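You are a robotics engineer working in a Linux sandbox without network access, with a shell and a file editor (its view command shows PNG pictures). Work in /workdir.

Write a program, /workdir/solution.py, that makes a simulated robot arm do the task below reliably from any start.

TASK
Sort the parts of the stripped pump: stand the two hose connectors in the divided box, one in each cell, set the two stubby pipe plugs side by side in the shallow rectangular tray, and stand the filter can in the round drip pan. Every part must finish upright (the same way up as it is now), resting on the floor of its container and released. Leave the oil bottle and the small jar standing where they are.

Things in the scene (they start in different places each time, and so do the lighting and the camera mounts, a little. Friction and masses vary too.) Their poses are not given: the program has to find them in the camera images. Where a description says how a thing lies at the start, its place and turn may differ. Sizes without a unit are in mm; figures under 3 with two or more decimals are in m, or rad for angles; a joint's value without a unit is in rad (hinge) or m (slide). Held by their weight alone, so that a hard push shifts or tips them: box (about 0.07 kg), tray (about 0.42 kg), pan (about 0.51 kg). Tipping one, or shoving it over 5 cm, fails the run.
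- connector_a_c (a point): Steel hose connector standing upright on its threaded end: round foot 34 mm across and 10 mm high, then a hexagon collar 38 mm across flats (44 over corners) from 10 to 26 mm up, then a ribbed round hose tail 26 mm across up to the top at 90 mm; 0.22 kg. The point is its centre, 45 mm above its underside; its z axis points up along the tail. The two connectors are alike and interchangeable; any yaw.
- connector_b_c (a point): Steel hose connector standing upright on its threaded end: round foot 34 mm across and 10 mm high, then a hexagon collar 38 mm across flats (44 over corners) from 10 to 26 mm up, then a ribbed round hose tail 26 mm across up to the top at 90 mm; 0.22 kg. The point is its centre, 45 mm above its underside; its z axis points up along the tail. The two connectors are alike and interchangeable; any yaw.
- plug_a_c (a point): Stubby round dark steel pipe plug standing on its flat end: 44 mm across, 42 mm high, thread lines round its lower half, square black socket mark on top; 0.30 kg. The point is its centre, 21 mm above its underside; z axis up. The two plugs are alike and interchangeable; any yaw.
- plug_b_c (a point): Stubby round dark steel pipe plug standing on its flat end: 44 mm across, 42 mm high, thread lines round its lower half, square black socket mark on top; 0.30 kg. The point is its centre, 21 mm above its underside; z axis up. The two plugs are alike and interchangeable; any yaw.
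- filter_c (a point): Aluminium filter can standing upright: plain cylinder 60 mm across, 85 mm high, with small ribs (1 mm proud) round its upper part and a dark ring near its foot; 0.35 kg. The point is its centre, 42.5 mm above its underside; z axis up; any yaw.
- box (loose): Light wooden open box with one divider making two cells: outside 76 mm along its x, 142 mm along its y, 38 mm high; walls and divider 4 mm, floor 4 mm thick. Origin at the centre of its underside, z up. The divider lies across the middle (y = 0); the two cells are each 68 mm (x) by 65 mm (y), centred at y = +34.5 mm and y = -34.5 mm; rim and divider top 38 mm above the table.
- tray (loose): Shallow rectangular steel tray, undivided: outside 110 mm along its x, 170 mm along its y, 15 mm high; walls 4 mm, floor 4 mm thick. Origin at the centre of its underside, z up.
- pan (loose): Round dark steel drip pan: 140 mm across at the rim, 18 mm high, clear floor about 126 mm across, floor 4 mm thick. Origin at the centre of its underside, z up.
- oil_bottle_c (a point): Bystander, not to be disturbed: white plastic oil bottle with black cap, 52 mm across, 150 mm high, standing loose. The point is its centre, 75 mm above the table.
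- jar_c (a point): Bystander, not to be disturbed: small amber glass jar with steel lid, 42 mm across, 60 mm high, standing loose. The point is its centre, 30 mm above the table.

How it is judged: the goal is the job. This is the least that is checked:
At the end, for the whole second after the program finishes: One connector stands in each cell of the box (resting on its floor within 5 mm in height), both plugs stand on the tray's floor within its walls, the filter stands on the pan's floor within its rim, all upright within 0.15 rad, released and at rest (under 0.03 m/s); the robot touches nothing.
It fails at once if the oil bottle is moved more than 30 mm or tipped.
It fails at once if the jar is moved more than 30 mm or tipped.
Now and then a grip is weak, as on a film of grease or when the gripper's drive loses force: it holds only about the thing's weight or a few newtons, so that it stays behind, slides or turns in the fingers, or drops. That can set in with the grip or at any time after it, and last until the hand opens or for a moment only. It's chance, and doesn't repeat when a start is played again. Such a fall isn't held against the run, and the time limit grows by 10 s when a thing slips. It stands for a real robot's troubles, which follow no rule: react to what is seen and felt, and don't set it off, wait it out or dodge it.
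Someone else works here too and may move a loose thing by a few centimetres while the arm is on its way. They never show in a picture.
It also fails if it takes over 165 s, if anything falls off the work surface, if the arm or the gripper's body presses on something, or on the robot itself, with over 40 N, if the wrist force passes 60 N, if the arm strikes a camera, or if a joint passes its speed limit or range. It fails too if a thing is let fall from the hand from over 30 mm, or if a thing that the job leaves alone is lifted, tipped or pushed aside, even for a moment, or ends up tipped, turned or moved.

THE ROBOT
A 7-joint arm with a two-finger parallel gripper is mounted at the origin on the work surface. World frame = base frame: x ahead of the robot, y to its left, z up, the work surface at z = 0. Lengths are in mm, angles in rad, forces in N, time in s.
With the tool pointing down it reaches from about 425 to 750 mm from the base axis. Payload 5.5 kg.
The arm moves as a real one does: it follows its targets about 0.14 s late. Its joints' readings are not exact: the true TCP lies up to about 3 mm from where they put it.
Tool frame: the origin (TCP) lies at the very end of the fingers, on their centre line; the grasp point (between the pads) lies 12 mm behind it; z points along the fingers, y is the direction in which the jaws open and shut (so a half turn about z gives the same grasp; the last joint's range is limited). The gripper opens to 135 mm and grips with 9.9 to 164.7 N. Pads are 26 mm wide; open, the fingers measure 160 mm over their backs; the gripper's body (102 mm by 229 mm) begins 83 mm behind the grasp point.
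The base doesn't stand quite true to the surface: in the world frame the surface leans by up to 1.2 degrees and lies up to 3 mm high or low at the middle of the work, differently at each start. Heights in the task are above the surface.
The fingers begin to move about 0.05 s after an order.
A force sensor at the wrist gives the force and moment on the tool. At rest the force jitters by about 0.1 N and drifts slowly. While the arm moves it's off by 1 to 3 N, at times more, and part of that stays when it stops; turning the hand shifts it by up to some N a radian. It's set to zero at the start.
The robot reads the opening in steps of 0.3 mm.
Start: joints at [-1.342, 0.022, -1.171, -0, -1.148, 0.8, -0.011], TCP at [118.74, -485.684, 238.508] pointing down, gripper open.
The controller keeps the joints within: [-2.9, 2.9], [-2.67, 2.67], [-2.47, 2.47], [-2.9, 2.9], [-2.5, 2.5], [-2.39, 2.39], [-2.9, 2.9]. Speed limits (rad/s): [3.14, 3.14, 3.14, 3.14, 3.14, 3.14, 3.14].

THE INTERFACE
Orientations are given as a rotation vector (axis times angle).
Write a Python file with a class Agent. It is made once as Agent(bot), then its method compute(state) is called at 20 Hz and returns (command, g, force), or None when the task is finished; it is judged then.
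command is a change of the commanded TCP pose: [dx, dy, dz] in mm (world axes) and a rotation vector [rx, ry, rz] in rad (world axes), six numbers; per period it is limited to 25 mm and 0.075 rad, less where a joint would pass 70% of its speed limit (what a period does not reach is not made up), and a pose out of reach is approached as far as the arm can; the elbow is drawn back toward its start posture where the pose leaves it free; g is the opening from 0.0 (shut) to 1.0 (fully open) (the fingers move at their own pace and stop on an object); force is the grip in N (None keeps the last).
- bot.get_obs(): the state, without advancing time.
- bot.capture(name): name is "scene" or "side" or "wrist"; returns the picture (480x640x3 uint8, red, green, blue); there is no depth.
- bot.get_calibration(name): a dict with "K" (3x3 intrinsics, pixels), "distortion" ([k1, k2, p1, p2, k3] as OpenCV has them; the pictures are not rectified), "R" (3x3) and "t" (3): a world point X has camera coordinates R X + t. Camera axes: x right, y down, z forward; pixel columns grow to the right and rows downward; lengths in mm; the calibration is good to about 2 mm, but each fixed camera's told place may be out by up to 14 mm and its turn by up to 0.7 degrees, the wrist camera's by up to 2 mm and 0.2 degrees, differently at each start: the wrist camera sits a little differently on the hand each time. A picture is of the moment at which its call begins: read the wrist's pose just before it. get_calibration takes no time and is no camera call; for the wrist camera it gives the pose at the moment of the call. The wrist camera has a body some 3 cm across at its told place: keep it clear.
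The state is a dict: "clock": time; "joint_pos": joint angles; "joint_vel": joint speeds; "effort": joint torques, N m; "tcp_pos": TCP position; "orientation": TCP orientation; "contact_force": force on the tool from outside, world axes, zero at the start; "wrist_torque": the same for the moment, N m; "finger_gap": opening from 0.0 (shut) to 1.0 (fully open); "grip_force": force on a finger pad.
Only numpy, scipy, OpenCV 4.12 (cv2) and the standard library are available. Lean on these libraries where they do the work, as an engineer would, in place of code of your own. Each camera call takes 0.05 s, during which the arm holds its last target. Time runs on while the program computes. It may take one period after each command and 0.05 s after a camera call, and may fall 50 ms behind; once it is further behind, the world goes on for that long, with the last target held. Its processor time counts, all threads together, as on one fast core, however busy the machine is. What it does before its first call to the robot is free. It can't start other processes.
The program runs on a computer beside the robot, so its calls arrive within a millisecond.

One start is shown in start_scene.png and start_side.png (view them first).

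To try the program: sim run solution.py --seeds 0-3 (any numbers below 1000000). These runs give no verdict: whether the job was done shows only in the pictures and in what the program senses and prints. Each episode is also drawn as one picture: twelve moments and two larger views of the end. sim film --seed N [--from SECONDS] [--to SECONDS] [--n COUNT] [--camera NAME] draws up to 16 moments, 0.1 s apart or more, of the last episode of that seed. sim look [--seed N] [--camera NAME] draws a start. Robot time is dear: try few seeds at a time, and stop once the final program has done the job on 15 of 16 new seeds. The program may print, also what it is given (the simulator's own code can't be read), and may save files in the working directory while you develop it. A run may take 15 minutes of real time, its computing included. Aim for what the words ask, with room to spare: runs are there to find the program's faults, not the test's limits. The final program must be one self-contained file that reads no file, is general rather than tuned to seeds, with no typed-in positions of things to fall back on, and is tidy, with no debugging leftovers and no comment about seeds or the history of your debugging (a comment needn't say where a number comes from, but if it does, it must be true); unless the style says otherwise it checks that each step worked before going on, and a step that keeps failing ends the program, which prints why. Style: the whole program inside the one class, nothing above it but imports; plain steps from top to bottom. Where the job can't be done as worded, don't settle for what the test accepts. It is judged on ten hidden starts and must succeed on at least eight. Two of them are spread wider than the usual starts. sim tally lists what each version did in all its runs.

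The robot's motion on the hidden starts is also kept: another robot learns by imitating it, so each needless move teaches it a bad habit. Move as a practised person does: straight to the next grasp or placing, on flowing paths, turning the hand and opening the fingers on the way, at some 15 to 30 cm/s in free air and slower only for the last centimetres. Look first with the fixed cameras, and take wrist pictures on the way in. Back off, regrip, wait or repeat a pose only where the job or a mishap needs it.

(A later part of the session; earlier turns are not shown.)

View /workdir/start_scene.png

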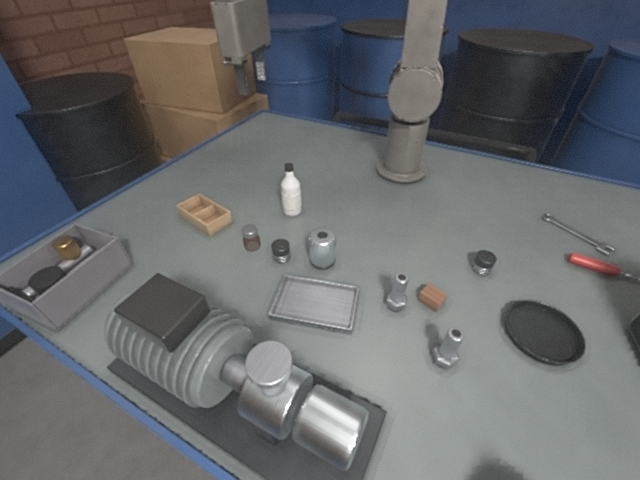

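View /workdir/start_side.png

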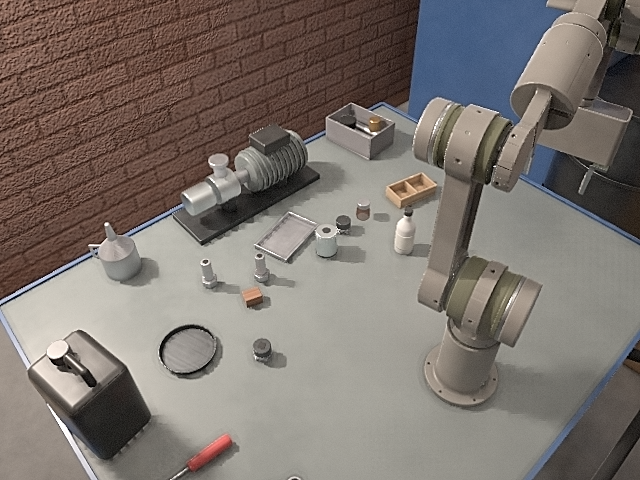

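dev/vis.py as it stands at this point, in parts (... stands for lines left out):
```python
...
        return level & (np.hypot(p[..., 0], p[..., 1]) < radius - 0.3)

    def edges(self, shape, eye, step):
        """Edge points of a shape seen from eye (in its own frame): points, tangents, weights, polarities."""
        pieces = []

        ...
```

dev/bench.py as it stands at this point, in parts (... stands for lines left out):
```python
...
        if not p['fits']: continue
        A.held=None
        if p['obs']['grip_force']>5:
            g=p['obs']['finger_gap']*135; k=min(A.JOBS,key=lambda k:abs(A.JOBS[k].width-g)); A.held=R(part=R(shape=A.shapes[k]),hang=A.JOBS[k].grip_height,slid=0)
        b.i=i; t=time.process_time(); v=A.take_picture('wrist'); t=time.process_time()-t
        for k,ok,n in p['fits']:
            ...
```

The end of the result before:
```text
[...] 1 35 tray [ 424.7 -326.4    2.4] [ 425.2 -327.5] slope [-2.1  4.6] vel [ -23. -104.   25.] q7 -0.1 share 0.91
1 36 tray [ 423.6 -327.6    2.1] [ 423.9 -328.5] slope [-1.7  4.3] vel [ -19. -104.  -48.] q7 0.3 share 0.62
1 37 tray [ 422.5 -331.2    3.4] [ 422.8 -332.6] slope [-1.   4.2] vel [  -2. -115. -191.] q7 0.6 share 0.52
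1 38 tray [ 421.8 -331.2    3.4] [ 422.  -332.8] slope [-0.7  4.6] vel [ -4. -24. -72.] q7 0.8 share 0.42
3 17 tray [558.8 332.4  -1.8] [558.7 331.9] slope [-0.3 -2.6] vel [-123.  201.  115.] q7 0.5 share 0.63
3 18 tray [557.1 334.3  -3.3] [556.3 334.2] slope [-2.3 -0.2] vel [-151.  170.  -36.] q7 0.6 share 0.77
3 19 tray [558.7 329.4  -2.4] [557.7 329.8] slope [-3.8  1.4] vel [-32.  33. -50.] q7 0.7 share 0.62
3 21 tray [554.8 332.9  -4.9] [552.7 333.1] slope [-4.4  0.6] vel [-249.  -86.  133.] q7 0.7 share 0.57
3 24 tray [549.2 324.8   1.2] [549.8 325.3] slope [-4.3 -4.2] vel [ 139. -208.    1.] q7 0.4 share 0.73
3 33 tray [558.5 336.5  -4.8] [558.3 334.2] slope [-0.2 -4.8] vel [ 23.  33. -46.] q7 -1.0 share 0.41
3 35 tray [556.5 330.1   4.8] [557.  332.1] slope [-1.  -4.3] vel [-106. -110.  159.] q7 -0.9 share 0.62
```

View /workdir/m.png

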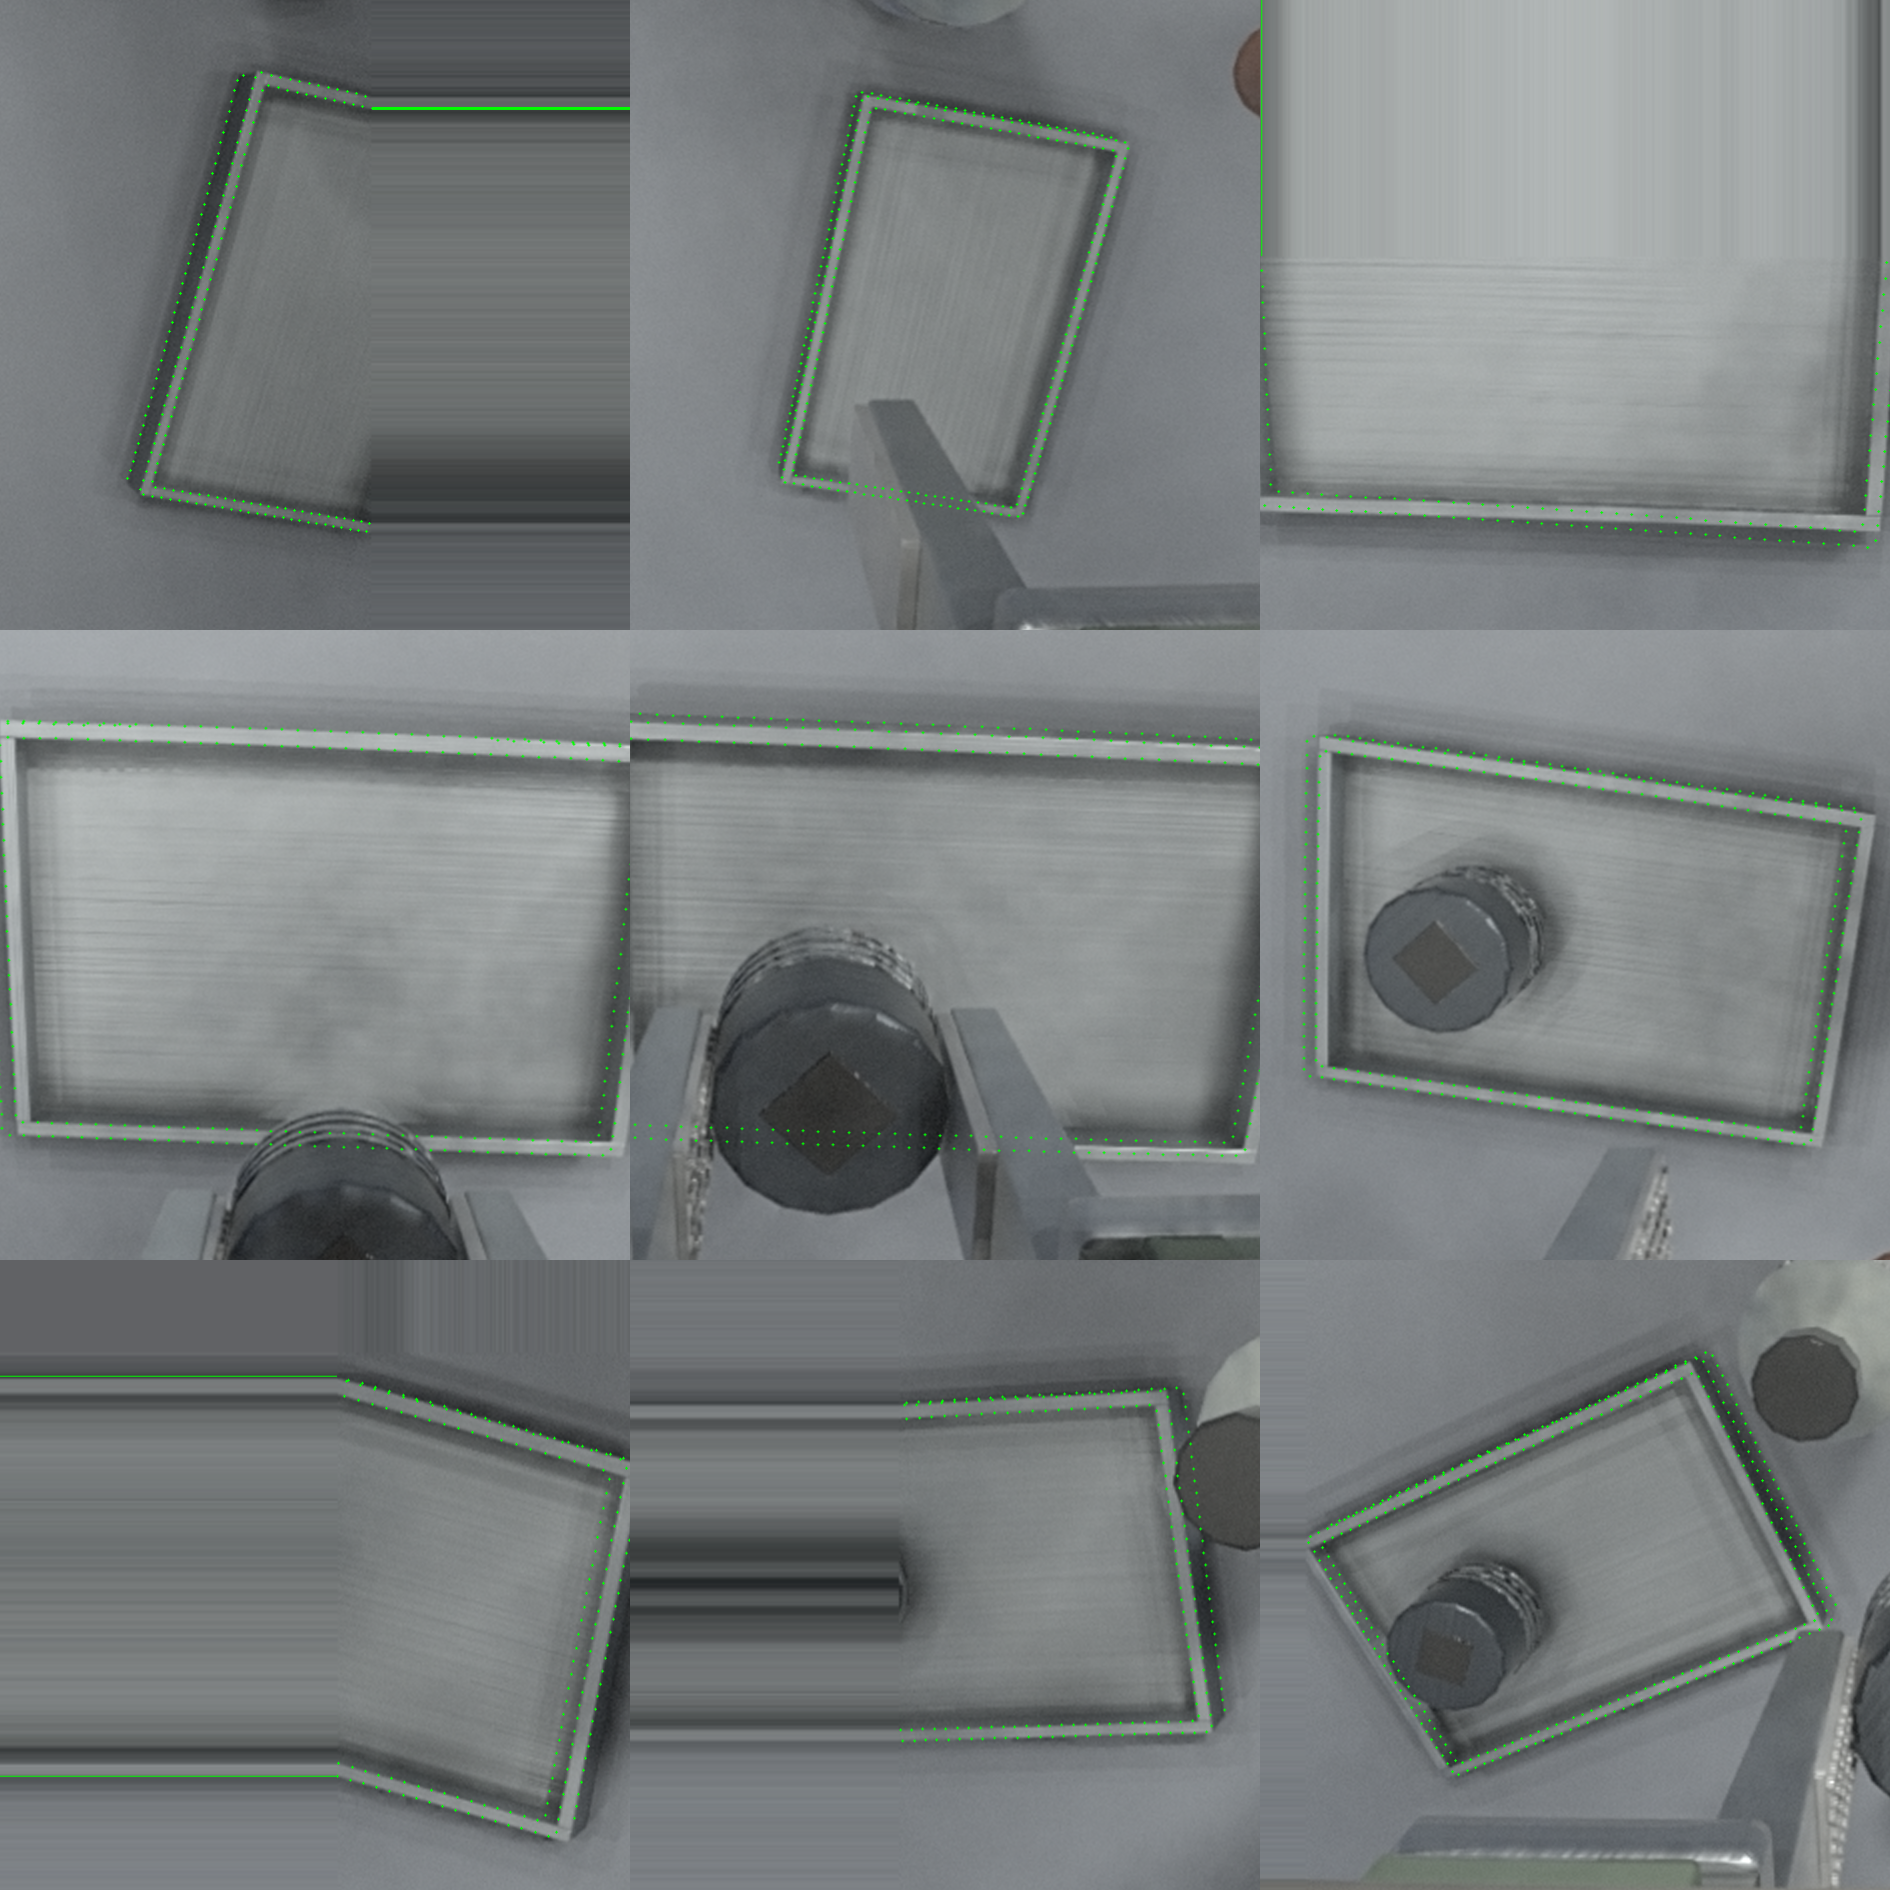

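```bash
cd /workdir; cp solution.py dev/v1.py; python3 - <<'E'
s=open('solution.py').read()
def rep(a,b):
    global s
    assert a in s,a
    s=s.replace(a,b)
def between(a,b,new):
    global s
    i=s.index(a); j=s.index(b,i); s=s[:i]+new+s[j:]

between('    # The things to find','    def compute(','''    # The things to find, the most distinctive first. Round ones have an outline of (radius, height)
    # from foot to top, oblong ones half sizes and a top. bore: radius of the dark hole in the top;
    # rim: how surely the top's outer edge is darker inside (or brighter, if negative); paint: (from
    # height, to height, weights for darkness, amber, wood colour and roughness); usual: the match
    # score of a clear view.
    SHAPES = {
        "box": dict(half=(38, 71), top=38, bars=(-2, 2), paint=[(30, 38, 0, 0, 0.7, 0)], usual=1.2),
        "pan": dict(outline=[(66, 0), (70, 18)], rim=0.6, usual=1.15),
        "plug": dict(outline=[(21.5, 0), (21.5, 42)], rim=0.4, count=2, usual=1.2,
                     paint=[(26, 38, 0.3, -0.5, 0, -0.2), (4, 18, 0, 0, 0, 0.25)]),
        "filter": dict(outline=[(29.5, 0), (29.5, 85)], bore=11.3, paint=[(20, 70, 0, -0.4, 0, 0)], usual=0.9),
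        "bottle": dict(outline=[(26, 0), (26, 92), (22, 106), (11, 121), (11, 133), (12.3, 134), (12.3, 150)],
                       paint=[(134, 150, 0.4, 0, 0, 0), (20, 100, -0.3, -0.2, -0.3, 0)], usual=1.0),
        "tray": dict(half=(55, 85), top=15, rim=-0.6, paint=[(10, 15, 0, 0, -0.5, 0)], usual=0.7),
        "jar": dict(outline=[(20.5, 0), (20.5, 44), (18.5, 49), (18.5, 60)],
                    paint=[(5, 30, 0.1, 0.6, -0.3, 0), (58, 60, 0, -0.4, 0, 0)], usual=0.9),
        "block": dict(outline=[(22, 0), (22, 28)], paint=[(8, 28, 0, 0, 1.0, 0)], usual=1.1),
        "connector": dict(outline=[(17, 0), (17, 10), (20.5, 10), (20.5, 26), (12.5, 26), (12.5, 90)],
                          bore=7.5, paint=[(10, 80, 0, -0.4, 0, 0)], count=2, usual=1.0),
    }
    BYSTANDERS = ("bottle", "jar", "block")
    # For each part: its container, its places along the container's y axis, the width gripped, the
    # fingertips' height above its underside, and where along it to grip when it has toppled.
    JOBS = {
        "connector": Record(home="box", places=(-34.5, 34.5), width=26, grip_height=55, waist=55),
        "plug": Record(home="tray", places=(-34, 34), width=44, grip_height=16, waist=21),
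        "filter": Record(home="pan", places=(0,), width=60, grip_height=50, waist=42),
    }
    PERIOD, LAG = 0.05, 0.14
    FULL_GAP = 135
    FLOOR = 4                  # thickness of the containers' floors
    PLAY = 26                  # how much wider than the part the fingers open
    GRIP = 28                  # N
    SPEED, CLIMB, LANDING, ACCEL = 250, 200, 18, 800
    TURN_SPEED, TURN_ACCEL = 1.0, 4.0
    MARGIN = 25                # kept from other things on the way
    TRIES = 6                  # grips per part
    WEAK, LOST = "the grip went weak", "it slipped out of the fingers"

    def __init__(self, bot):
        cv2.setNumThreads(1)
        self.bot = bot
        self.shapes = {kind: self.make_shape(kind, **spec) for kind, spec in self.SHAPES.items()}
        self.things = []
        self.plane = np.zeros(3)           # bench height = plane @ (1, x - 550, y)
        self.felt_slopes = []
        self.held = None
        self.gap = self.FULL_GAP
        self.script = self.do_job()

''')

between('    def do_job(self):','    def plan_next','''    def do_job(self):
        self.survey()
        self.start_motion()
        while (step := self.plan_next()) is not None:
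            part, place = step
            part.tries += 1
            if part.tries > self.TRIES:
                raise RuntimeError(f"the {part.shape.kind} could not be put away in {self.TRIES} tries")
            if self.is_upright(part):
                trouble = yield from self.pick(part)
                trouble = trouble or (yield from self.put(part, place))
            else:
                trouble = yield from self.turn_over(part)
            if trouble:
                print(f"{self.state['clock']:.1f} s, {part.shape.kind}: {trouble}")
                yield from self.recover(part)
        yield from self.halt()
        print(f"All five parts are put away after {self.state['clock']:.1f} s.")

''')
rep("""            if steps and way < best[0]:
""","""            if steps and way < best[0] and steps[0][0].tries == max(part.tries for part in order):
""")

between('    def pick(self, part):','    # ------------------------------------------------------------------ finding things','''    @staticmethod
    def is_upright(part):
        return part.turn[2, 2] > 0.98

    def is_home(self, part, place):
        return self.is_upright(part) and np.linalg.norm(part.pos[:2] - self.spot(part.shape.kind, place)[:2]) < 14

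    # Each of the following steps returns what went wrong, or None.

    def pick(self, part):
        """Go to a standing part and grip it."""
        job = self.JOBS[part.shape.kind]
        self.gap = job.width + self.PLAY
        trouble = yield from self.travel(lambda: part.pos + (0, 0, job.grip_height), part)
        return trouble or (yield from self.grip(part))

    def put(self, part, place):
        """Carry the held part to its place, let go and see that it stands there."""
        kind, start = part.shape.kind, np.r_[part.pos[:2], self.state["tcp_pos"][2] - part.lift]
        trouble = yield from self.travel(lambda: self.spot(kind, place) + (0, 0, self.hang() + 5), self.home_of(kind))
        trouble = trouble or (yield from self.land())
        if trouble:
            return trouble
        if not self.held.slid:
            self.felt_slopes.append(self.state["tcp_pos"] - (0, 0, self.FLOOR) - start)
        yield from self.let_go()
        yield from self.rise(part.pos[2] + part.shape.top + 5)
        if not self.track(self.take_picture("wrist"), part, reach=20):
            return "it does not stand where it was set down"
        if not self.is_home(part, place):
            return "it stands beside its place"
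        part.place = place
        return None

    def turn_over(self, part):
        """Grip a toppled part with the hand leaning toward its top, swing it up and set it on the bench.

        A part on its head is laid down first; one with no room for a leaning hand is first moved.
        """
        job = self.JOBS[part.shape.kind]
        self.gap = job.width + self.PLAY + 8
        axis = part.turn[:, 2]
        lean, heading = np.arccos(np.clip(axis[2], -1, 1)), np.arctan2(axis[1], axis[0])
        if lean > 2.4:
            options = [(yaw, np.pi / 4, np.pi / 2) for yaw in np.arange(16) * np.pi / 8]
        else:
            options = [(heading + half_turn, sign * swing / 2, sign * swing)
                       for half_turn, sign in ((0, 1), (np.pi, -1)) for swing in (lean, 0)]

        def fingertips(yaw, tilt):
            tip = part.pos + job.waist * part.turn[:, 2] + self.hand_frame(yaw, tilt).apply((0, 0, 7))
            tip[2] = max(tip[2], self.support(tip) + 4 + 13 * abs(np.sin(tilt)))
            return tip

        poses = np.array([np.r_[fingertips(yaw, tilt), self.nearest_yaw(yaw, part.pos), tilt] for yaw, tilt, _ in options])
        room = self.room(poses, part, self.gap)
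        best = np.argmin(self.strain(poses) + 0.01 * np.maximum(25 - room, 0) ** 2 + [4 * (o[2] == 0) for o in options])
        yaw, tilt, swing = *poses[best, 3:], options[best][2]
        if room[best] < -5:
            raise RuntimeError(f"there is no room to grip the toppled {part.shape.kind}")
        trouble = yield from self.travel(lambda: fingertips(yaw, tilt), part, (yaw, tilt))
        trouble = trouble or (yield from self.grip(part))
        if trouble:
            return trouble
        yield from self.rise(self.pose[2] + 35)
        trouble = yield from self.set_aside(tilt - swing, np.arange(-1.5, 1.6, 0.5), wanted_room=45 if swing else 80)
        if trouble:
            return trouble
        yield from self.rise(part.pos[2] + part.shape.top + 20)
        return None if self.is_upright(part) else "it lies ready to be stood up"

    def set_aside(self, tilt, turns, wanted_room):
        """Set the held part down on the nearest free patch of bench."""
        around = self.pose[:2] + 15 * np.mgrid[-16:17, -16:17].reshape(2, -1).T
        around = around[(np.abs(np.hypot(*around.T) - 575) < 160) & (np.abs(np.arctan2(around[:, 1], around[:, 0])) < 0.9)]
        around = around[np.argsort(np.linalg.norm(around - self.pose[:2], axis=1))]
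        best, least = None, np.inf
        for xy in np.vstack([self.pose[:2], around]):
            way = np.linalg.norm(xy - self.pose[:2]) / 100
            if way >= least:
                break
            yaws = self.easy_yaw(xy) + turns if len(turns) > 1 else self.pose[3] + turns
            poses = np.array([(*xy, self.bench_height(xy) + self.hang(tilt) + 5, yaw, tilt) for yaw in yaws])
            room = self.room(poses, None, self.held.width + self.PLAY)
            cost = way + 10 * np.maximum(1 - room / wanted_room, 0) ** 2
            if len(turns) > 1:
                cost += self.strain(poses) + 0.2 * np.abs(yaws - self.pose[3])
            if cost.min() < least:
                best, least = poses[cost.argmin()], cost.min()
        self.held.wary = False
        trouble = yield from self.travel(lambda: np.r_[best[:2], self.bench_height(best) + self.hang(tilt) + 5], None, best[3:])
        trouble = trouble or (yield from self.land())
        if not trouble:
            yield from self.let_go()
        return trouble

    def recover(self, part):
        """After a mishap: set down what is still held, and find the part again."""
        if self.held and not self.is_lost():
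            if self.push()[2] > 5:
                yield from self.rise(self.pose[2] + 20)
            if abs(self.pose[4]) < 0.05 and not (yield from self.set_aside(0, np.zeros(1), wanted_room=15)):
                if self.track(self.take_picture("wrist"), part, reach=20):
                    return
            elif self.held and not self.is_lost():
                trouble = yield from self.set_aside(self.pose[4], np.zeros(1), wanted_room=30)
                if trouble and not self.is_lost():
                    raise RuntimeError(f"the {part.shape.kind} cannot be set down: {trouble}")
        if self.held:
            part.pos[:2] = self.held.last_at
            self.held = None
        self.gap = self.JOBS[part.shape.kind].width + self.PLAY
        yield from self.rise(self.pose[2] + 10)
        yield from self.halt()
        if self.is_upright(part) and self.track(self.take_picture("wrist"), part, reach=25, sure=0.8):
            return
        yield from self.search(part)

    def search(self, part):
        """Look down from above for a part that may lie anyhow: near its last place first, then along the bench."""
        angle = np.arctan2(part.pos[1], part.pos[0])
        others = sorted(np.arange(-0.8, 0.81, 0.4), key=lambda a: abs(a - angle))
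        for radius, a in [(np.hypot(*part.pos[:2]) + 20, angle)] + [(640, a) for a in others]:
            over = np.r_[np.clip(radius, 450, 680) * np.array([np.cos(a), np.sin(a)]), 240]
            self.gap = self.FULL_GAP
            part.shape, shape = self.NOTHING, part.shape
            trouble = yield from self.travel(lambda: over, None, (self.easy_yaw(over), 0))
            part.shape = shape
            if trouble:
                raise RuntimeError(f"while looking for the {part.shape.kind}, {trouble}")
            for _ in range(4):
                yield from self.step(np.zeros(5))
            view = self.take_picture("wrist")
            for thing in self.things:
                if thing is not part and self.in_sight(view, thing):
                    found = self.track(view, thing)
                    if thing.place is not None and not (found and self.is_home(thing, thing.place)):
                        thing.place = None
            if self.find_anyhow(view, part):
                taken = [t.place for t in self.things if t.shape is part.shape]
                part.place = next((p for p in self.JOBS[shape.kind].places if p not in taken and self.is_home(part, p)), None)
                return
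        raise RuntimeError(f"the {part.shape.kind} is nowhere to be seen")

    # ------------------------------------------------------------------ the fingers

    def finger_gap(self):
        return self.state["finger_gap"] * self.FULL_GAP

    def grip(self, part):
        self.gap, before = 0, np.inf
        for _ in range(40):
            yield from self.step(np.zeros(5))
            if abs(before - self.finger_gap()) < 0.4 and (self.state["grip_force"] > 3 or self.finger_gap() < 2):
                break
            before = self.finger_gap()
        if abs(self.finger_gap() - self.JOBS[part.shape.kind].width) > 5:
            return f"the fingers closed to {self.finger_gap():.0f} mm, not on it"
        frame = self.hand_frame(*self.pose[3:]).as_matrix()
        foot = (part.pos - self.state["tcp_pos"]) @ frame * (1, 0, 1)
        self.held = Record(part=part, width=self.finger_gap(), foot=foot, turn=frame.T @ part.turn,
                           slid=0.0, wary=True, last_at=part.pos[:2].copy())
        return None

    def load_pose(self, tcp, frame):
        """The held part's foot and turn when the hand has this pose."""
        return tcp + frame @ self.held.foot - (0, 0, self.held.slid), frame @ self.held.turn

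    def hang(self, tilt=0.0):
        """How far the held part reaches below the fingertips."""
        foot, turn = self.load_pose(np.zeros(3), self.hand_frame(0, tilt).as_matrix())
        return -self.hull(self.held.part.shape, foot, turn)[:, 2].min()

    def is_lost(self):
        return self.finger_gap() < self.held.width - 4

    def land(self):
        """Lower the held part until the wrist feels it touch."""
        start = self.pose[2]
        while self.push()[2] < 4 and self.state["contact_force"][2] < self.free_force + 4:
            if self.is_lost():
                return self.LOST
            if self.pose[2] < start - 18:
                # A weak grip lets the part slide up instead of pressing back.
                return None if self.state["grip_force"] < 0.6 * self.GRIP or self.held.slid else "no floor was felt under it"
            yield from self.step([0, 0, -self.LANDING, 0, 0])
        self.velocity[:] = 0
        self.pose[2] = self.state["tcp_pos"][2]
        return None

    def let_go(self):
        part, self.gap = self.held.part, self.held.width + self.PLAY
        part.pos, part.turn = self.load_pose(self.state["tcp_pos"], self.hand_frame(*self.pose[3:]).as_matrix())
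        part.fits = []
        if self.is_upright(part):
            part.turn, part.pos[2] = np.eye(3), self.support(part.pos)
        part.lift = part.pos[2] - self.bench_height(part.pos)
        self.held = None
        for _ in range(40):
            yield from self.step(np.zeros(5))
            if self.finger_gap() > self.gap - 0.6 * self.PLAY:
                return
        raise RuntimeError("the fingers do not open")

    # ------------------------------------------------------------------ moving

    def start_motion(self):
        """The pose is (x, y, z, yaw, tilt): the hand points down, tilted about the jaws' axis."""
        self.state = self.bot.get_obs()
        frame = Rotation.from_rotvec(self.state["orientation"])
        yaw = np.arctan2(*frame.as_matrix()[1::-1, 0])
        self.pose = np.r_[self.state["tcp_pos"], yaw, 0.0]
        self.velocity = np.zeros(5)
        self.wrist_zero = yaw - self.state["joint_pos"][0] + self.state["joint_pos"][6]
        self.clock = self.state["clock"] - self.PERIOD
        self.sent = deque([Record(time=self.clock, pos=self.pose[:3].copy(), frame=frame)], maxlen=8)
        self.forces = deque([self.state["contact_force"]], maxlen=10)
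        self.last_look, self.view, self.unchecked = -np.inf, None, []

    @staticmethod
    def hand_frame(yaw, tilt):
        return Rotation.from_euler("ZYX", [yaw, tilt, np.pi])

    def step(self, wish, lead=0.0):
        """One period toward a wished velocity, within the acceleration limits."""
        now = self.bot.get_obs()["clock"]
        dt, self.clock = np.clip(now - self.clock, self.PERIOD, 2 * self.PERIOD), now
        change = np.asarray(wish, float) - self.velocity
        for axes, limit in ((np.s_[:2], self.ACCEL), (np.s_[2:3], self.ACCEL), (np.s_[3:], self.TURN_ACCEL)):
            self.velocity[axes] += change[axes] * min(1, 1.3 * limit * dt / max(np.linalg.norm(change[axes]), 1e-9))
        self.pose += self.velocity * dt
        self.make_up_shortfall()
        aim, last = self.pose + self.velocity * lead, self.sent[-1]
        move = aim[:3] - last.pos
        move *= min(1, 24.9 / max(np.linalg.norm(move), 1e-9))
        turn = (self.hand_frame(*aim[3:]) * last.frame.inv()).as_rotvec()
        turn *= min(1, 0.074 / max(np.linalg.norm(turn), 1e-9))
        self.sent.append(Record(time=now, pos=last.pos + move, frame=Rotation.from_rotvec(turn) * last.frame))
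        yield np.r_[move, turn], self.gap / self.FULL_GAP, self.GRIP
        self.forces.append(self.state["contact_force"])
        if self.held and not self.is_lost():
            self.held.last_at = self.state["tcp_pos"][:2]

    def make_up_shortfall(self):
        """The controller drops what it cannot reach; correct the record of sent targets so that it is sent again."""
        then = min(self.sent, key=lambda sent: abs(sent.time - self.state["clock"] + self.LAG))
        error = self.state["tcp_pos"] - then.pos
        twist = Rotation.from_rotvec(self.state["orientation"]) * then.frame.inv()
        slack = 2.5 + 0.6 * max(np.linalg.norm(sent.pos - then.pos) for sent in self.sent)
        turn_slack = 0.015 + 0.6 * max((sent.frame * then.frame.inv()).magnitude() for sent in self.sent)
        for sent in self.sent:
            if np.linalg.norm(error) > slack and np.linalg.norm(self.push()) < 4:
                sent.pos = sent.pos + 0.7 * error
            if twist.magnitude() > turn_slack:
                sent.frame = twist ** 0.7 * sent.frame

    def halt(self):
        while np.abs(self.velocity).max() > 1e-6:
            yield from self.step(np.zeros(5))

    @staticmethod
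    def braking_speed(distance, accel, end_speed=0.0):
        """The speed from which a distance suffices for a soft stop."""
        soft = 0.1 * accel
        return np.sqrt(2 * accel * abs(distance) + (soft + end_speed) ** 2) - soft

    def push(self):
        """Change of the wrist force against its level of a moment ago."""
        return self.forces[-1] - np.median(list(self.forces)[:6], axis=0)

    def rise(self, height):
        """Start straight up and carry on until the fingertips pass a height."""
        while self.state["tcp_pos"][2] < height and self.pose[2] < height + 29:
            yield from self.step([0, 0, min(self.CLIMB, self.braking_speed(height + 30 - self.pose[2], self.ACCEL)), 0, 0])

    def travel(self, goal_of, target, attitude=None):
        """Flow to a goal over whatever is in the way, while wrist pictures of the target keep correcting it.

        The attitude (yaw, tilt) at the goal is chosen for room unless it is given.
        """
        began, start = self.clock, self.pose.copy()
        yaw, tilt = attitude if attitude is not None else (self.choose_yaw(goal_of(), target, self.pose[3]), 0)
        look_next, waited, sinking = False, 0, False
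        while True:
            if self.held and self.is_lost():
                return self.LOST
            if self.clock - began > 15:
                return "the hand did not get there"
            if look_next:
                self.look(target)
                if attitude is None:
                    yaw = self.choose_yaw(goal_of(), target, yaw)
            elif self.unchecked:
                self.track(self.view, self.unchecked.pop())
            goal = np.r_[goal_of(), yaw, tilt]
            rest = goal - self.pose
            distance, turn = np.linalg.norm(rest[:2]) + 1e-3, np.linalg.norm(rest[3:]) + 1e-5
            off = max(distance + 100 * turn, np.linalg.norm(goal[:2] - self.state["tcp_pos"][:2]) - 5)
            confirmed = target is None or (target.seen_at > began and target.seen_from < 60)

            # Feel the grip and the wrist, and see whether this is the end.
            self.free_force = np.median(list(self.forces)[:6], axis=0)[2]
            if self.held and self.held.wary and self.state["grip_force"] < 0.6 * self.GRIP and distance > 60:
                return self.WEAK
            if off < 6 and -18 < rest[2] and self.push()[2] > 6 and self.velocity[2] < 0:
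                self.velocity[:], self.pose[2] = 0, self.state["tcp_pos"][2]
                return None
            if np.linalg.norm(self.push()) > 15 and self.clock - began > 0.4:
                self.velocity[:], self.pose[:3] = 0, self.state["tcp_pos"]
                return "the hand met something on the way"
            if off < 2 and abs(rest[2]) < 1 + 3 * bool(self.held) * (rest[2] > 0) and confirmed:
                return None

            # The height: over all that is still in the way, then gliding down; the last piece is straight down.
            way = self.way_to(goal)
            share = np.linspace(0, 1, len(way))
            needed = np.minimum(self.needed_heights(way, start), goal[2] + 12 * np.maximum(off * (1 - share) - 3, 0))
            hover = goal[2] + 15
            if target is not None:
                hover = self.top_of(target) + 15 + (self.hang() if self.held else 0)
            height = max(goal[2], needed.max())
            if off > 15:
                glide = hover + 0.6 * (off - 15)
                height = max(height, min(glide, max(self.pose[2], hover + (30 if target is not None else 0))))
            if not confirmed:
                height = max(height, hover if look_next or off > 15 or waited else min(hover, self.pose[2]))
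                waited += off < 8
                if waited > 25:
                    return f"the {target.shape.kind} is not where it was"
            if sinking and self.pose[2] < height < self.pose[2] + 12 and height > goal[2]:
                height, needed = self.pose[2], np.minimum(needed, self.pose[2])
            sinking |= self.velocity[2] < -30

            # Go forward no faster than the climb, the turn and the brakes allow.
            rate = min(min(self.SPEED, self.braking_speed(distance, self.ACCEL)) / distance,
                       min(self.TURN_SPEED, self.braking_speed(turn, self.TURN_ACCEL)) / turn)
            short = needed - self.pose[2]
            if (short > 3).any():
                rate = min(rate, (share[short > 3] / (short[short > 3] / self.CLIMB + 0.15)).min())
            wish = (way[1] - way[0]) / share[1] * rate
            if height > self.pose[2]:
                wish[2] = min(self.CLIMB, self.braking_speed(height - self.pose[2], self.ACCEL))
            else:
                end_speed = self.LANDING if self.held and height == goal[2] else 0
                wish[2] = -min(self.CLIMB, self.braking_speed(self.pose[2] - height, 0.6 * self.ACCEL, end_speed))
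            look_next = self.clock - self.last_look > 0.25 and self.worth_a_look(target) and (self.pose[2] > hover - 12 or not confirmed)
            yield from self.step(wish, lead=self.PERIOD / 2 * look_next)

    def way_to(self, goal):
        """Poses on the straight way to the goal, bowed outward where it would pass too near the base."""
        share = np.linspace(0, 1, 25)[:, None]
        way = self.pose + share * (goal - self.pose)
        radius = np.linalg.norm(way[:, :2], axis=1, keepdims=True)
        inner = min(430, radius[0, 0], radius[-1, 0])
        bulge = np.max((inner - radius[1:-1]) / (4 * share * (1 - share))[1:-1], initial=0)
        way[:, :2] *= 1 + bulge * 4 * share * (1 - share) / radius
        return way

    # ------------------------------------------------------------------ keeping clear

    def top_of(self, thing):
        return self.hull(thing.shape, thing.pos, thing.turn)[:, 2].max()

    def support(self, pos):
        """The height of what a thing stands on at this place: a container's floor or the bench."""
        within = any(self.inside(t.shape, (np.r_[pos[:2], t.pos[2] + 1] - t.pos) @ t.turn) for t in self.things if t.shape.radius > 50)
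        return self.bench_height(pos) + self.FLOOR * within

    def obstacles(self, leave_out=None):
        """All that stands on the bench, as upright cylinders (x, y, radius, top)."""
        rows = [self.clutter]
        for thing in self.things:
            if thing is leave_out or (self.held and thing is self.held.part):
                continue
            discs = thing.shape.discs
            if not self.is_upright(thing):
                middle = thing.pos + thing.turn[:, 2] * thing.shape.top / 2
                rows.append([(*middle[:2], thing.shape.top / 2 + 10, self.top_of(thing))])
            else:
                doubt = 0 if thing.seen_at > 0 else 8
                rows.append(np.c_[thing.pos[:2] + discs[:, :2] @ thing.turn[:2, :2].T, discs[:, 2] + doubt, discs[:, 3] + thing.pos[2]])
        return np.vstack(rows)

    def gaps(self, poses, obstacles, gap):
        """For every pose, obstacle and piece of the hand: the sideways gap, and the TCP height that clears it."""
        # Fingers, their rails, body, camera and wrist, as (x from, x to, half width in y, from and to behind the TCP).
        boxes = [(-14, 14, gap / 2 + 14, 0, 35), (-22, 22, gap / 2 + 56, 68, 95), (-51, 51, 115, 95, 140), (50, 115, 30, 165, 225)]
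        if poses[:, 4].any():
            boxes += [(-14, 14, gap / 2 + 16, 35, 68), (-51, 51, 115, 140, 200), (-51, 51, 115, 200, 280), (-65, 65, 65, 280, 400)]
        if self.held:
            hull = self.hull(self.held.part.shape, self.held.foot + (0, 0, self.held.slid), self.held.turn)
            low, high = hull.min(0), hull.max(0)
            boxes.append((low[0], high[0], high[1], -high[2], -low[2]))
        boxes = np.array(boxes, float)
        x, back = boxes[:, [0, 0, 1, 1]], boxes[:, [3, 4, 3, 4]]
        c, s = np.cos(poses[:, 4, None, None, None]), np.sin(poses[:, 4, None, None, None])
        ahead, underside = x * c + back * s, (back * c - x * s).min(3)
        reach = 200 + np.abs(ahead).max()
        obstacles = obstacles[np.linalg.norm(obstacles[:, None, :2] - poses[::3, :2], axis=2).min(1) < reach]
        dx, dy = (obstacles[:, :2] - poses[:, None, :2]).transpose(2, 0, 1)
        c, s = np.cos(poses[:, 3:4]), np.sin(poses[:, 3:4])
        u, v = (dx * c + dy * s)[..., None], np.abs(dy * c - dx * s)[..., None]
        du = np.maximum(np.maximum(ahead.min(3) - u, u - ahead.max(3)), 0)
        aside = np.hypot(du, np.maximum(v - boxes[:, 2], 0)) - obstacles[:, 2:3]
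        return aside, obstacles[:, 3:] - underside

    def needed_heights(self, way, start):
        """The TCP height needed at each pose; what stands close beside the start or the goal may be passed as closely."""
        aside, clear = self.gaps(np.vstack([start, way]), self.obstacles(), max(self.gap, self.finger_gap()))
        margin = np.clip(np.minimum(aside[0], aside[-1]) - 12, 5, 0.7 * self.MARGIN)
        needed = clear + self.MARGIN - 20 * np.maximum(aside - margin, 0)
        return needed[1:].max((1, 2), initial=-np.inf)

    def room(self, poses, target, gap):
        """The least distance of the hand from all but the target, at each pose."""
        aside, clear = self.gaps(poses, self.obstacles(target), gap)
        return np.maximum(aside, 2 * (poses[:, 2, None, None] - clear)).min((1, 2), initial=100)

    def easy_yaw(self, pos):
        """The yaw that has the last joint in the middle of its range."""
        return self.wrist_zero + np.arctan2(pos[1], pos[0])

    def nearest_yaw(self, yaw, pos):
        return self.easy_yaw(pos) + (yaw - self.easy_yaw(pos) + np.pi) % (2 * np.pi) - np.pi

    def strain(self, poses):
        """A cost for tilted poses that twist the last joint far or take the wrist out of its easy reach."""
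        yaw, tilt = poses[:, 3], poses[:, 4]
        wrist = poses[:, :2] + 350 * np.sin(tilt)[:, None] * np.c_[np.cos(yaw), np.sin(yaw)]
        twist = yaw - self.easy_yaw(wrist.T)
        return (np.maximum(np.abs(np.hypot(*wrist.T) - 540) - 100, 0) / 70) ** 2 + 0.2 * twist ** 2 + 20 * (np.abs(twist) > 2.1)

    def choose_yaw(self, goal, target, present):
        """The hand's turn at the goal that leaves most room for the least turning."""
        yaws = present + np.arange(-60, 61) * 0.08
        yaws = yaws[np.abs(yaws - self.easy_yaw(goal)) < 2.4]
        poses = np.c_[np.tile(goal, (len(yaws), 1)), yaws, 0 * yaws]
        room = self.room(poses, target, self.held.width + self.PLAY if self.held else self.gap)
        cost = 0.01 * np.maximum(30 - room, 0) ** 2 + np.abs(yaws - present) + 0.25 * (yaws - self.easy_yaw(goal)) ** 2
        self.room_note = room[cost.argmin()]
        return yaws[cost.argmin()]

''')
rep("            part.shape, shape = self.NOTHING, part.shape\n","")
rep("            part.shape = shape\n","")
rep("self.JOBS[shape.kind].places if p not in taken","self.JOBS[part.shape.kind].places if p not in taken")
rep("lift=0, rays=[]","lift=0, fits=[]")
rep("""                if total.max() < 0.7 * shape.usual:
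""","""                if total.max() < 0.7 * shape.usual:
                    if shape.kind == "block":
                        continue
""")
rep("""            foot = view.tcp - (0, 0, self.held.hang + self.held.slid)
            covered |= cv2.dilate(self.outline_mask(view, self.hull(self.held.part.shape, foot, np.eye(3))), np.ones((9, 9)))
""","""            load = self.hull(self.held.part.shape, *self.load_pose(view.tcp, view.frame))
            covered |= cv2.dilate(self.outline_mask(view, load), np.ones((9, 9)))
""")
rep("        view.fingers = covered.copy()\n","")
between('    def worth_a_look','    def refine(','''    def worth_a_look(self, target):
        if target is None:
            return self.held is not None and abs(self.pose[4]) < 0.05
        view = self.wrist_view()
        if np.linalg.norm(target.pos[:2] - view.tcp[:2]) < 40 or self.in_sight(view, target):
            return True
        return self.clock - self.last_look > 0.5 and any(self.in_sight(view, t) for t in self.things if t.seen_at < 0)

    def look(self, target):
        """Take a wrist picture: the load and the target are measured at once, the rest in the periods that follow."""
        self.view = self.take_picture("wrist")
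        self.last_look = self.view.time
        if self.held:
            self.check_load(self.view)
        if target is not None:
            self.track(self.view, target)
        others = [t for t in self.things if t is not target and t.place is None and self.in_sight(self.view, t)]
        self.unchecked = sorted(others, key=lambda t: -t.seen_at)

    def check_load(self, view):
        """Measure how far the held part has slid down in the fingers."""
        held = self.held
        foot, turn = self.load_pose(view.tcp, view.frame)
        slides, across = (a.ravel() for a in np.meshgrid(np.arange(-5, 40.0), np.arange(-3, 4.0)))
        spots = foot + across[:, None] * view.frame[:, 0] + (held.slid - slides)[:, None] * (0, 0, 1)
        scores = self.match(Record(**{**vars(view), "features": view.unmasked}), held.part.shape, spots, turn) - 0.01 * across ** 2
        self.load_note = (scores.max(), slides[scores.argmax()], across[scores.argmax()])
        if scores.max() > 0.45 and slides[scores.argmax()] > 6:
            held.slid = slides[scores.argmax()]

    def track(self, view, thing, reach=60, sure=0.55):
        """Look for a thing round its last place in a wrist picture. True if it was found."""
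        shape, toppled = thing.shape, not self.is_upright(thing)
        offsets = np.arange(-reach, reach + 1, 4.0 if shape.half else 2.5)
        spots = thing.pos + np.array([(x, y, 0) for x in offsets for y in offsets if np.hypot(x, y) <= reach])
        for other in self.things:
            if other is not thing and (other.shape.radius > 50) == (shape.radius > 50) and not (self.held and other is self.held.part):
                spots = spots[np.linalg.norm(spots[:, :2] - other.pos[:2], axis=1) > 30]
        if not len(spots):
            return False
        turns = [self.yawed(yaw) @ thing.turn for yaw in ((-0.24, -0.12, 0, 0.12, 0.24) if shape.half or toppled else (0,))]
        scores = np.array([self.match(view, shape, spots, turn) for turn in turns])
        fits, best_score = [], scores.max()
        while len(fits) < 3 and (not fits or scores.max() > 0.8 * best_score):
            k, i = np.unravel_index(scores.argmax(), scores.shape)
            fits.append(self.refine(view, shape, spots[i], turns[k]))
            scores[:, np.linalg.norm(spots - spots[i], axis=1) < 4.5] = -1
        fit = max(fits, key=lambda fit: fit.support + 0.5 * fit.score)
        share = self.share_in_sight(view, thing, fit.pos)
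        pos = self.on_level(fit, thing.pos[2])
        moved = np.linalg.norm(pos - thing.pos)
        self.track_note = (fit.score, share, fit.support, fit.pos, fit.turn, fit)
        if share < (0.35 if shape.radius > 50 else 0.6) or fit.score < share * (sure + 0.1 * (moved > 10)):
            return False
        if moved > 12:
            thing.fits = []
        thing.fits.append(fit)
        thing.pos, thing.turn = pos, fit.turn
        thing.seen_at, thing.seen_from = view.time, np.linalg.norm((pos + fit.turn[:, 2] * shape.top / 2 - view.tcp)[:2])
        self.fit_bench()
        return True

    def find_anyhow(self, view, part):
        """Look all over a wrist picture for a part that may stand, lean, lie or be on its head. True if it was found."""
        shape = part.shape
        grid = np.dstack([*(view.tcp[:2, None, None] + 3.0 * np.mgrid[-100:100, -100:100]), np.zeros((200, 200))])
        grid[..., 2] = self.bench_height(grid.T).T
        radius = np.hypot(grid[..., 0], grid[..., 1])
        free = (radius > 330) & (radius < 790)
        for thing in self.things:
            if thing is not part and thing.shape.radius < 50:
                view.features[self.outline_mask(view, self.hull(thing.shape, thing.pos, thing.turn)) > 0] = 0
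                free &= np.linalg.norm(grid[..., :2] - thing.pos[:2], axis=2) > thing.shape.radius + 10
        busy = self.sample(view, cv2.blur(view.features[..., 7], (25, 25)), grid + (0, 0, 20))
        wanted = free & (busy > 0.08)
        leans = [(0, 0), (np.pi, 0)] + [(lean, heading) for lean in (0.6, 1.25, np.pi / 2, 1.85) for heading in np.arange(20) * np.pi / 10]
        peaks = []
        for lean, heading in leans:
            turn = Rotation.from_euler("ZY", [heading, lean]).as_matrix()
            foot = np.r_[-turn[:2, 2] * shape.top / 2, 2 - self.hull(shape, np.zeros(3), turn)[:, 2].min()]
            for tile in (np.s_[i:i + 40, j:j + 40] for i in range(0, 200, 40) for j in range(0, 200, 40)):
                if wanted[tile].any():
                    spots = grid[tile][wanted[tile]] + foot
                    scores = self.match(view, shape, spots, turn)
                    peaks.append((scores.max() + 0.1 * (lean in (0, np.pi)), spots[scores.argmax()], turn))
        fits = [self.refine(view, shape, pos, turn) for _, pos, turn in sorted(peaks, key=lambda peak: -peak[0])[:24]]
        self.find_note = fits
        if not fits:
            return False
        fit = max(fits, key=lambda fit: fit.support + fit.score)
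        if fit.score < 0.5:
            return False
        part.pos, part.turn, part.fits = fit.pos, fit.turn, []
        if self.is_upright(part):
            part.pos, part.turn = self.on_level(fit, self.support(fit.pos)), np.eye(3)
        part.lift, part.seen_at = part.pos[2] - self.bench_height(part.pos), view.time
        return True

''')
between('    def refine(','    @staticmethod\n    def on_level','''    def refine(self, view, shape, start, turn):
        """Pull a shape's edges onto the sharp edges of the full picture. Returns the pose, its covariance and merits."""
        leaning = abs(turn[2, 2]) < 0.98
        middle, steps = np.array([0, 0, shape.top / 2]), np.arange(-9, 10)
        centre = first = start + turn @ middle
        prior = np.diag([1e-3, 1e-3, 1 / 3 ** 2, 1e-2, 2e-2])
        for tolerance in (5, 3, 2, 1.5, 1.5):
            points, tangents, weights, polarity = self.edges(shape, turn.T @ (view.eye - centre) + middle, 5 if shape.radius > 50 else 3)
            points = (points - middle) @ turn.T
            axes = 0.01 * np.array([np.array([0, 0, 1]) * (leaning or bool(shape.half)), np.cross((0, 0, 1), turn[:, 2]) * leaning])
            nudges = [*np.eye(3), *np.cross(axes[:, None], points), tangents @ turn.T]
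            pixels = self.project(view, centre + points)
            shifts = np.array([self.project(view, centre + points + nudge) - pixels for nudge in nudges]) / view.scale
            normals = shifts[5] @ [[0, 1], [-1, 0]] / (np.linalg.norm(shifts[5], axis=1, keepdims=True) + 1e-9)

            # The best edge along each normal, to a fraction of a pixel.
            across = ((pixels + 0.5) / view.scale - 0.5)[:, None] + steps[:, None] * normals[:, None]
            profile = cv2.remap(view.sharp, across.astype(np.float32), None, cv2.INTER_LINEAR, borderMode=cv2.BORDER_REPLICATE)
            slope = (profile[:, 2:] - profile[:, :-2]) / 2
            slope = np.where(np.abs(polarity[:, None]) > 0.5, (slope.mean(2) * np.sign(polarity[:, None])).clip(0), np.abs(slope).mean(2))
            peaks = (slope[:, 1:-1] >= slope[:, 2:]) & (slope[:, 1:-1] > slope[:, :-2])
            merit = peaks * np.sqrt(slope[:, 1:-1]) / (1 + (steps[2:-2] / tolerance) ** 2)
            best = merit.argmax(1)
            left, peak, right = (slope[np.arange(len(best)), best + k] for k in range(3))
            error = steps[2:-2][best] + np.clip(0.5 * (right - left) / np.maximum(2 * peak - left - right, 1e-6), -1, 1)

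            # One robust Gauss-Newton step.
            weights = weights * self.sample(view, view.free, (centre + points)[None])[0]
            trust = weights * (merit.max(1) > 0) * peak ** 2 / (peak ** 2 + 0.03 ** 2) / (1 + (error / tolerance) ** 2) ** 2
            jacobian = (shifts[:5] * normals).sum(2).T
            information = np.einsum("pi,p,pj->ij", jacobian, trust, jacobian) + prior
            change = np.linalg.solve(information, jacobian.T @ (trust * error) + prior @ np.r_[first - centre, 0, 0])
            centre, turn = centre + change[:3], Rotation.from_rotvec(change[3:] @ axes).as_matrix() @ turn
        pos = centre - turn @ middle
        sight = view.eye - centre - (0, 0, 0.35 * shape.top * (not leaning))
        covariance = 9 * np.linalg.inv(information)[:3, :3] + 1.5 ** 2 * np.eye(3) + 0.015 ** 2 * np.outer(sight, sight)
        return Record(pos=pos, turn=turn, covariance=covariance, support=trust.sum() / max(weights.sum(), 1),
                      score=self.match(view, shape, pos[None], turn)[0] / shape.usual)

''')
between('    def bench_height','    # ------------------------------------------------------------------ pictures','''    def bench_height(self, pos):
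        return self.plane[0] + self.plane[1] * (pos[0] - 550) + self.plane[2] * pos[1]

    def fit_bench(self):
        """Fit the bench's plane to the things' measured heights and to the landings felt, and stand the things on it."""
        rows = [(1, 0, 0, 0, 3), (0, 1, 0, 0, 0.012), (0, 0, 1, 0, 0.012)]        # (factors, value, deviation)
        rows += [(0, *step, 1.5) for step in self.felt_slopes]
        for thing in self.things:
            if thing.fits and thing.shape.kind != "block" and self.is_upright(thing):
                informations = np.linalg.inv([fit.covariance for fit in thing.fits])
                covariance = np.linalg.inv(informations.sum(0))
                pos = covariance @ np.einsum("nij,nj->i", informations, [fit.pos for fit in thing.fits])
                rows.append((1, pos[0] - 550, pos[1], pos[2] - thing.lift, np.sqrt(covariance[2, 2] + 2 ** 2)))
                thing.height_note = np.round(rows[-1][3:], 1)
        rows = np.array(rows)
        rows = rows[:, :4] / rows[:, 4:]
        self.plane = least_squares(lambda plane: rows[:, :3] @ plane - rows[:, 3], self.plane, lambda plane: rows[:, :3],
                                   loss="soft_l1", x_scale=(1, 0.005, 0.005), max_nfev=8).x
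        for thing in self.things:
            z = self.bench_height(thing.pos) + thing.lift
            thing.pos = self.on_level(thing.fits[-1], z) if thing.fits else np.r_[thing.pos[:2], z]

''')
rep("from scipy.spatial","from scipy.optimize import least_squares\nfrom scipy.spatial")
rep("dark, amber, wood])","dark, amber, wood, (xx + yy) / strong ** 2])")
rep("darkness, amber and wood colour.\"\"\"","darkness, amber, wood colour, roughness.\"\"\"")
rep("np.zeros((len(a), 3))]","np.zeros((len(a), 4))]")
rep("dark_rim=0,","rim=0,"); rep("dark_rim=dark_rim","rim=rim"); rep("shape.dark_rim","shape.rim")
rep("def line(a, b, weight):","def line(a, b, weight, polarity=0):"); rep("length, weight, 0], (n, 1))","length, weight, polarity], (n, 1))")
rep("dark_inside","polarity"); rep("dark-inside weights","polarities")
rep("for inset, z, weight in ((0, shape.top, 1), (4, shape.top, 1), (0, 0, 0.6)):","for inset, z, *weights in ((0, shape.top, 1, shape.rim), (4, shape.top, 1, 0.6), (0, 0, 0.6, 0)):")
rep("line((*corners[i - 1], z), (*corners[i], z), weight)","line((*corners[i - 1], z), (*corners[i], z), *weights)")
rep("ring(*shape.outline[-1], 1, shape.rim)","ring(*shape.outline[-1], 1, shape.rim * (eye[2] > shape.top))")
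open('solution.py','w').write(s)
s=open('dev/bench.py').read()
s=s.replace('rays','fits').replace("A.held=R(part=R(shape=A.shapes[k]),hang=A.JOBS[k].grip_height,slid=0)","A.held=R(part=R(shape=A.shapes[k]),foot=np.array([0,0,A.JOBS[k].grip_height]),turn=np.diag([1,-1,-1]),slid=0)")
open('dev/bench.py','w').write(s)
E
python3 dev/bench.py solution 0 1 2 3 4;  python3 dev/t2.py $(seq 0 39) | grep '!0.[89]'
```

```text
0 miss 0 ms [ 5. 16.] [ 3.52 -4.16 -2.09] fil-3.3 box-3.6 plu-0.8 pan-3.8 bot+0.7 jar+7.0 con+3.9
1 miss 1 ms [ 5. 15.] [ 1.53 -2.36 -0.18] tra-0.9 bot-0.2 jar-0.7 plu+2.1 con+1.8 box-0.4 con-0.5 fil-1.2
2 miss 0 ms [ 5. 16.] [-1.79 -7.06  1.06] con-2.9 jar-0.1 tra+3.5 box+1.3 pan-6.4 fil+4.6
3 miss 2 ms [ 5. 17.] [5.71 7.4  1.7 ] pan-2.4 bot-3.6 box+7.0 tra-6.1 jar-2.5 con+3.0 fil+2.5 plu+2.2
4 miss 0 ms [ 5. 16.] [ 3.   -2.34  0.02] plu+0.1 plu-1.8 jar+1.2 tra-0.9 con+1.4 box-1.5 con+1.5
filter 18 resid med/90/max [0.8 1.1 1.4] score/share [0.87 0.94 1.01] support [0.35 0.41 0.46] dz [-14.4  -7.   -1.9]
box 38 resid med/90/max [1.1 3.6 4.3] score/share [1.02 1.13 1.3 ] support [0.36 0.42 0.63] dz [-12.8  -5.7   0.8]
plug 38 resid med/90/max [ 0.7  1.9 10.7] score/share [0.63 0.68 0.86] support [0.31 0.56 0.63] dz [-8.5 -3.1  1. ]
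pan 16 resid med/90/max [2.  3.2 5.5] score/share [1.   1.03 1.16] support [0.35 0.41 0.53] dz [-3.5  1.6  7.5]
bottle 19 resid med/90/max [1.  1.8 2.4] score/share [0.94 0.97 1.  ] support [0.38 0.39 0.44] dz [-9.3 -7.3 -4.3]
jar 29 resid med/90/max [1.3 2.  2.3] score/share [0.68 1.13 1.37] support [0.46 0.49 0.58] dz [-10.5  -6.3  -2.4]
tray 32 resid med/90/max [1.6 4.5 7.4] score/share [1.38 1.57 1.87] support [0.43 0.6  0.74] dz [-7.7 -2.3 13.4]
connector 30 resid med/90/max [0.5 1.1 2.5] score/share [0.87 1.01 1.15] support [0.3  0.4  0.48] dz [-5.5 -1.7  1.9]
13 1.8s box 1.44/1.24 pan 1.26/1.35 plug 1.15/1.19 plug 1.06/0.94 filt 0.87/0.97 bott 0.92/0.75 tray 0.60/0.24!0.86 jar 0.99/0.40!0.90 bloc 0.99/0.96 conn 0.89/0.96 conn 0.93/0.84
27 1.8s box 1.27/1.36 pan 1.27/1.19 plug 1.14/1.17 plug 1.09/0.76!0.84 filt 0.99/0.98 bott 0.49/0.75!0.78 tray 0.58/0.73 jar 0.98/1.30 bloc 1.23/0.86 conn 0.85/0.94 conn 0.91/0.57
35 2.0s box 1.39/1.14 pan 1.18/1.19 plug 1.13/1.29 plug 1.19/1.19 filt 1.02/1.02 bott 0.65/0.82!0.84 tray 0.75/0.63 jar 1.40/1.29 bloc 1.15/1.24 conn 0.96/1.04 conn 0.93/0.99
```

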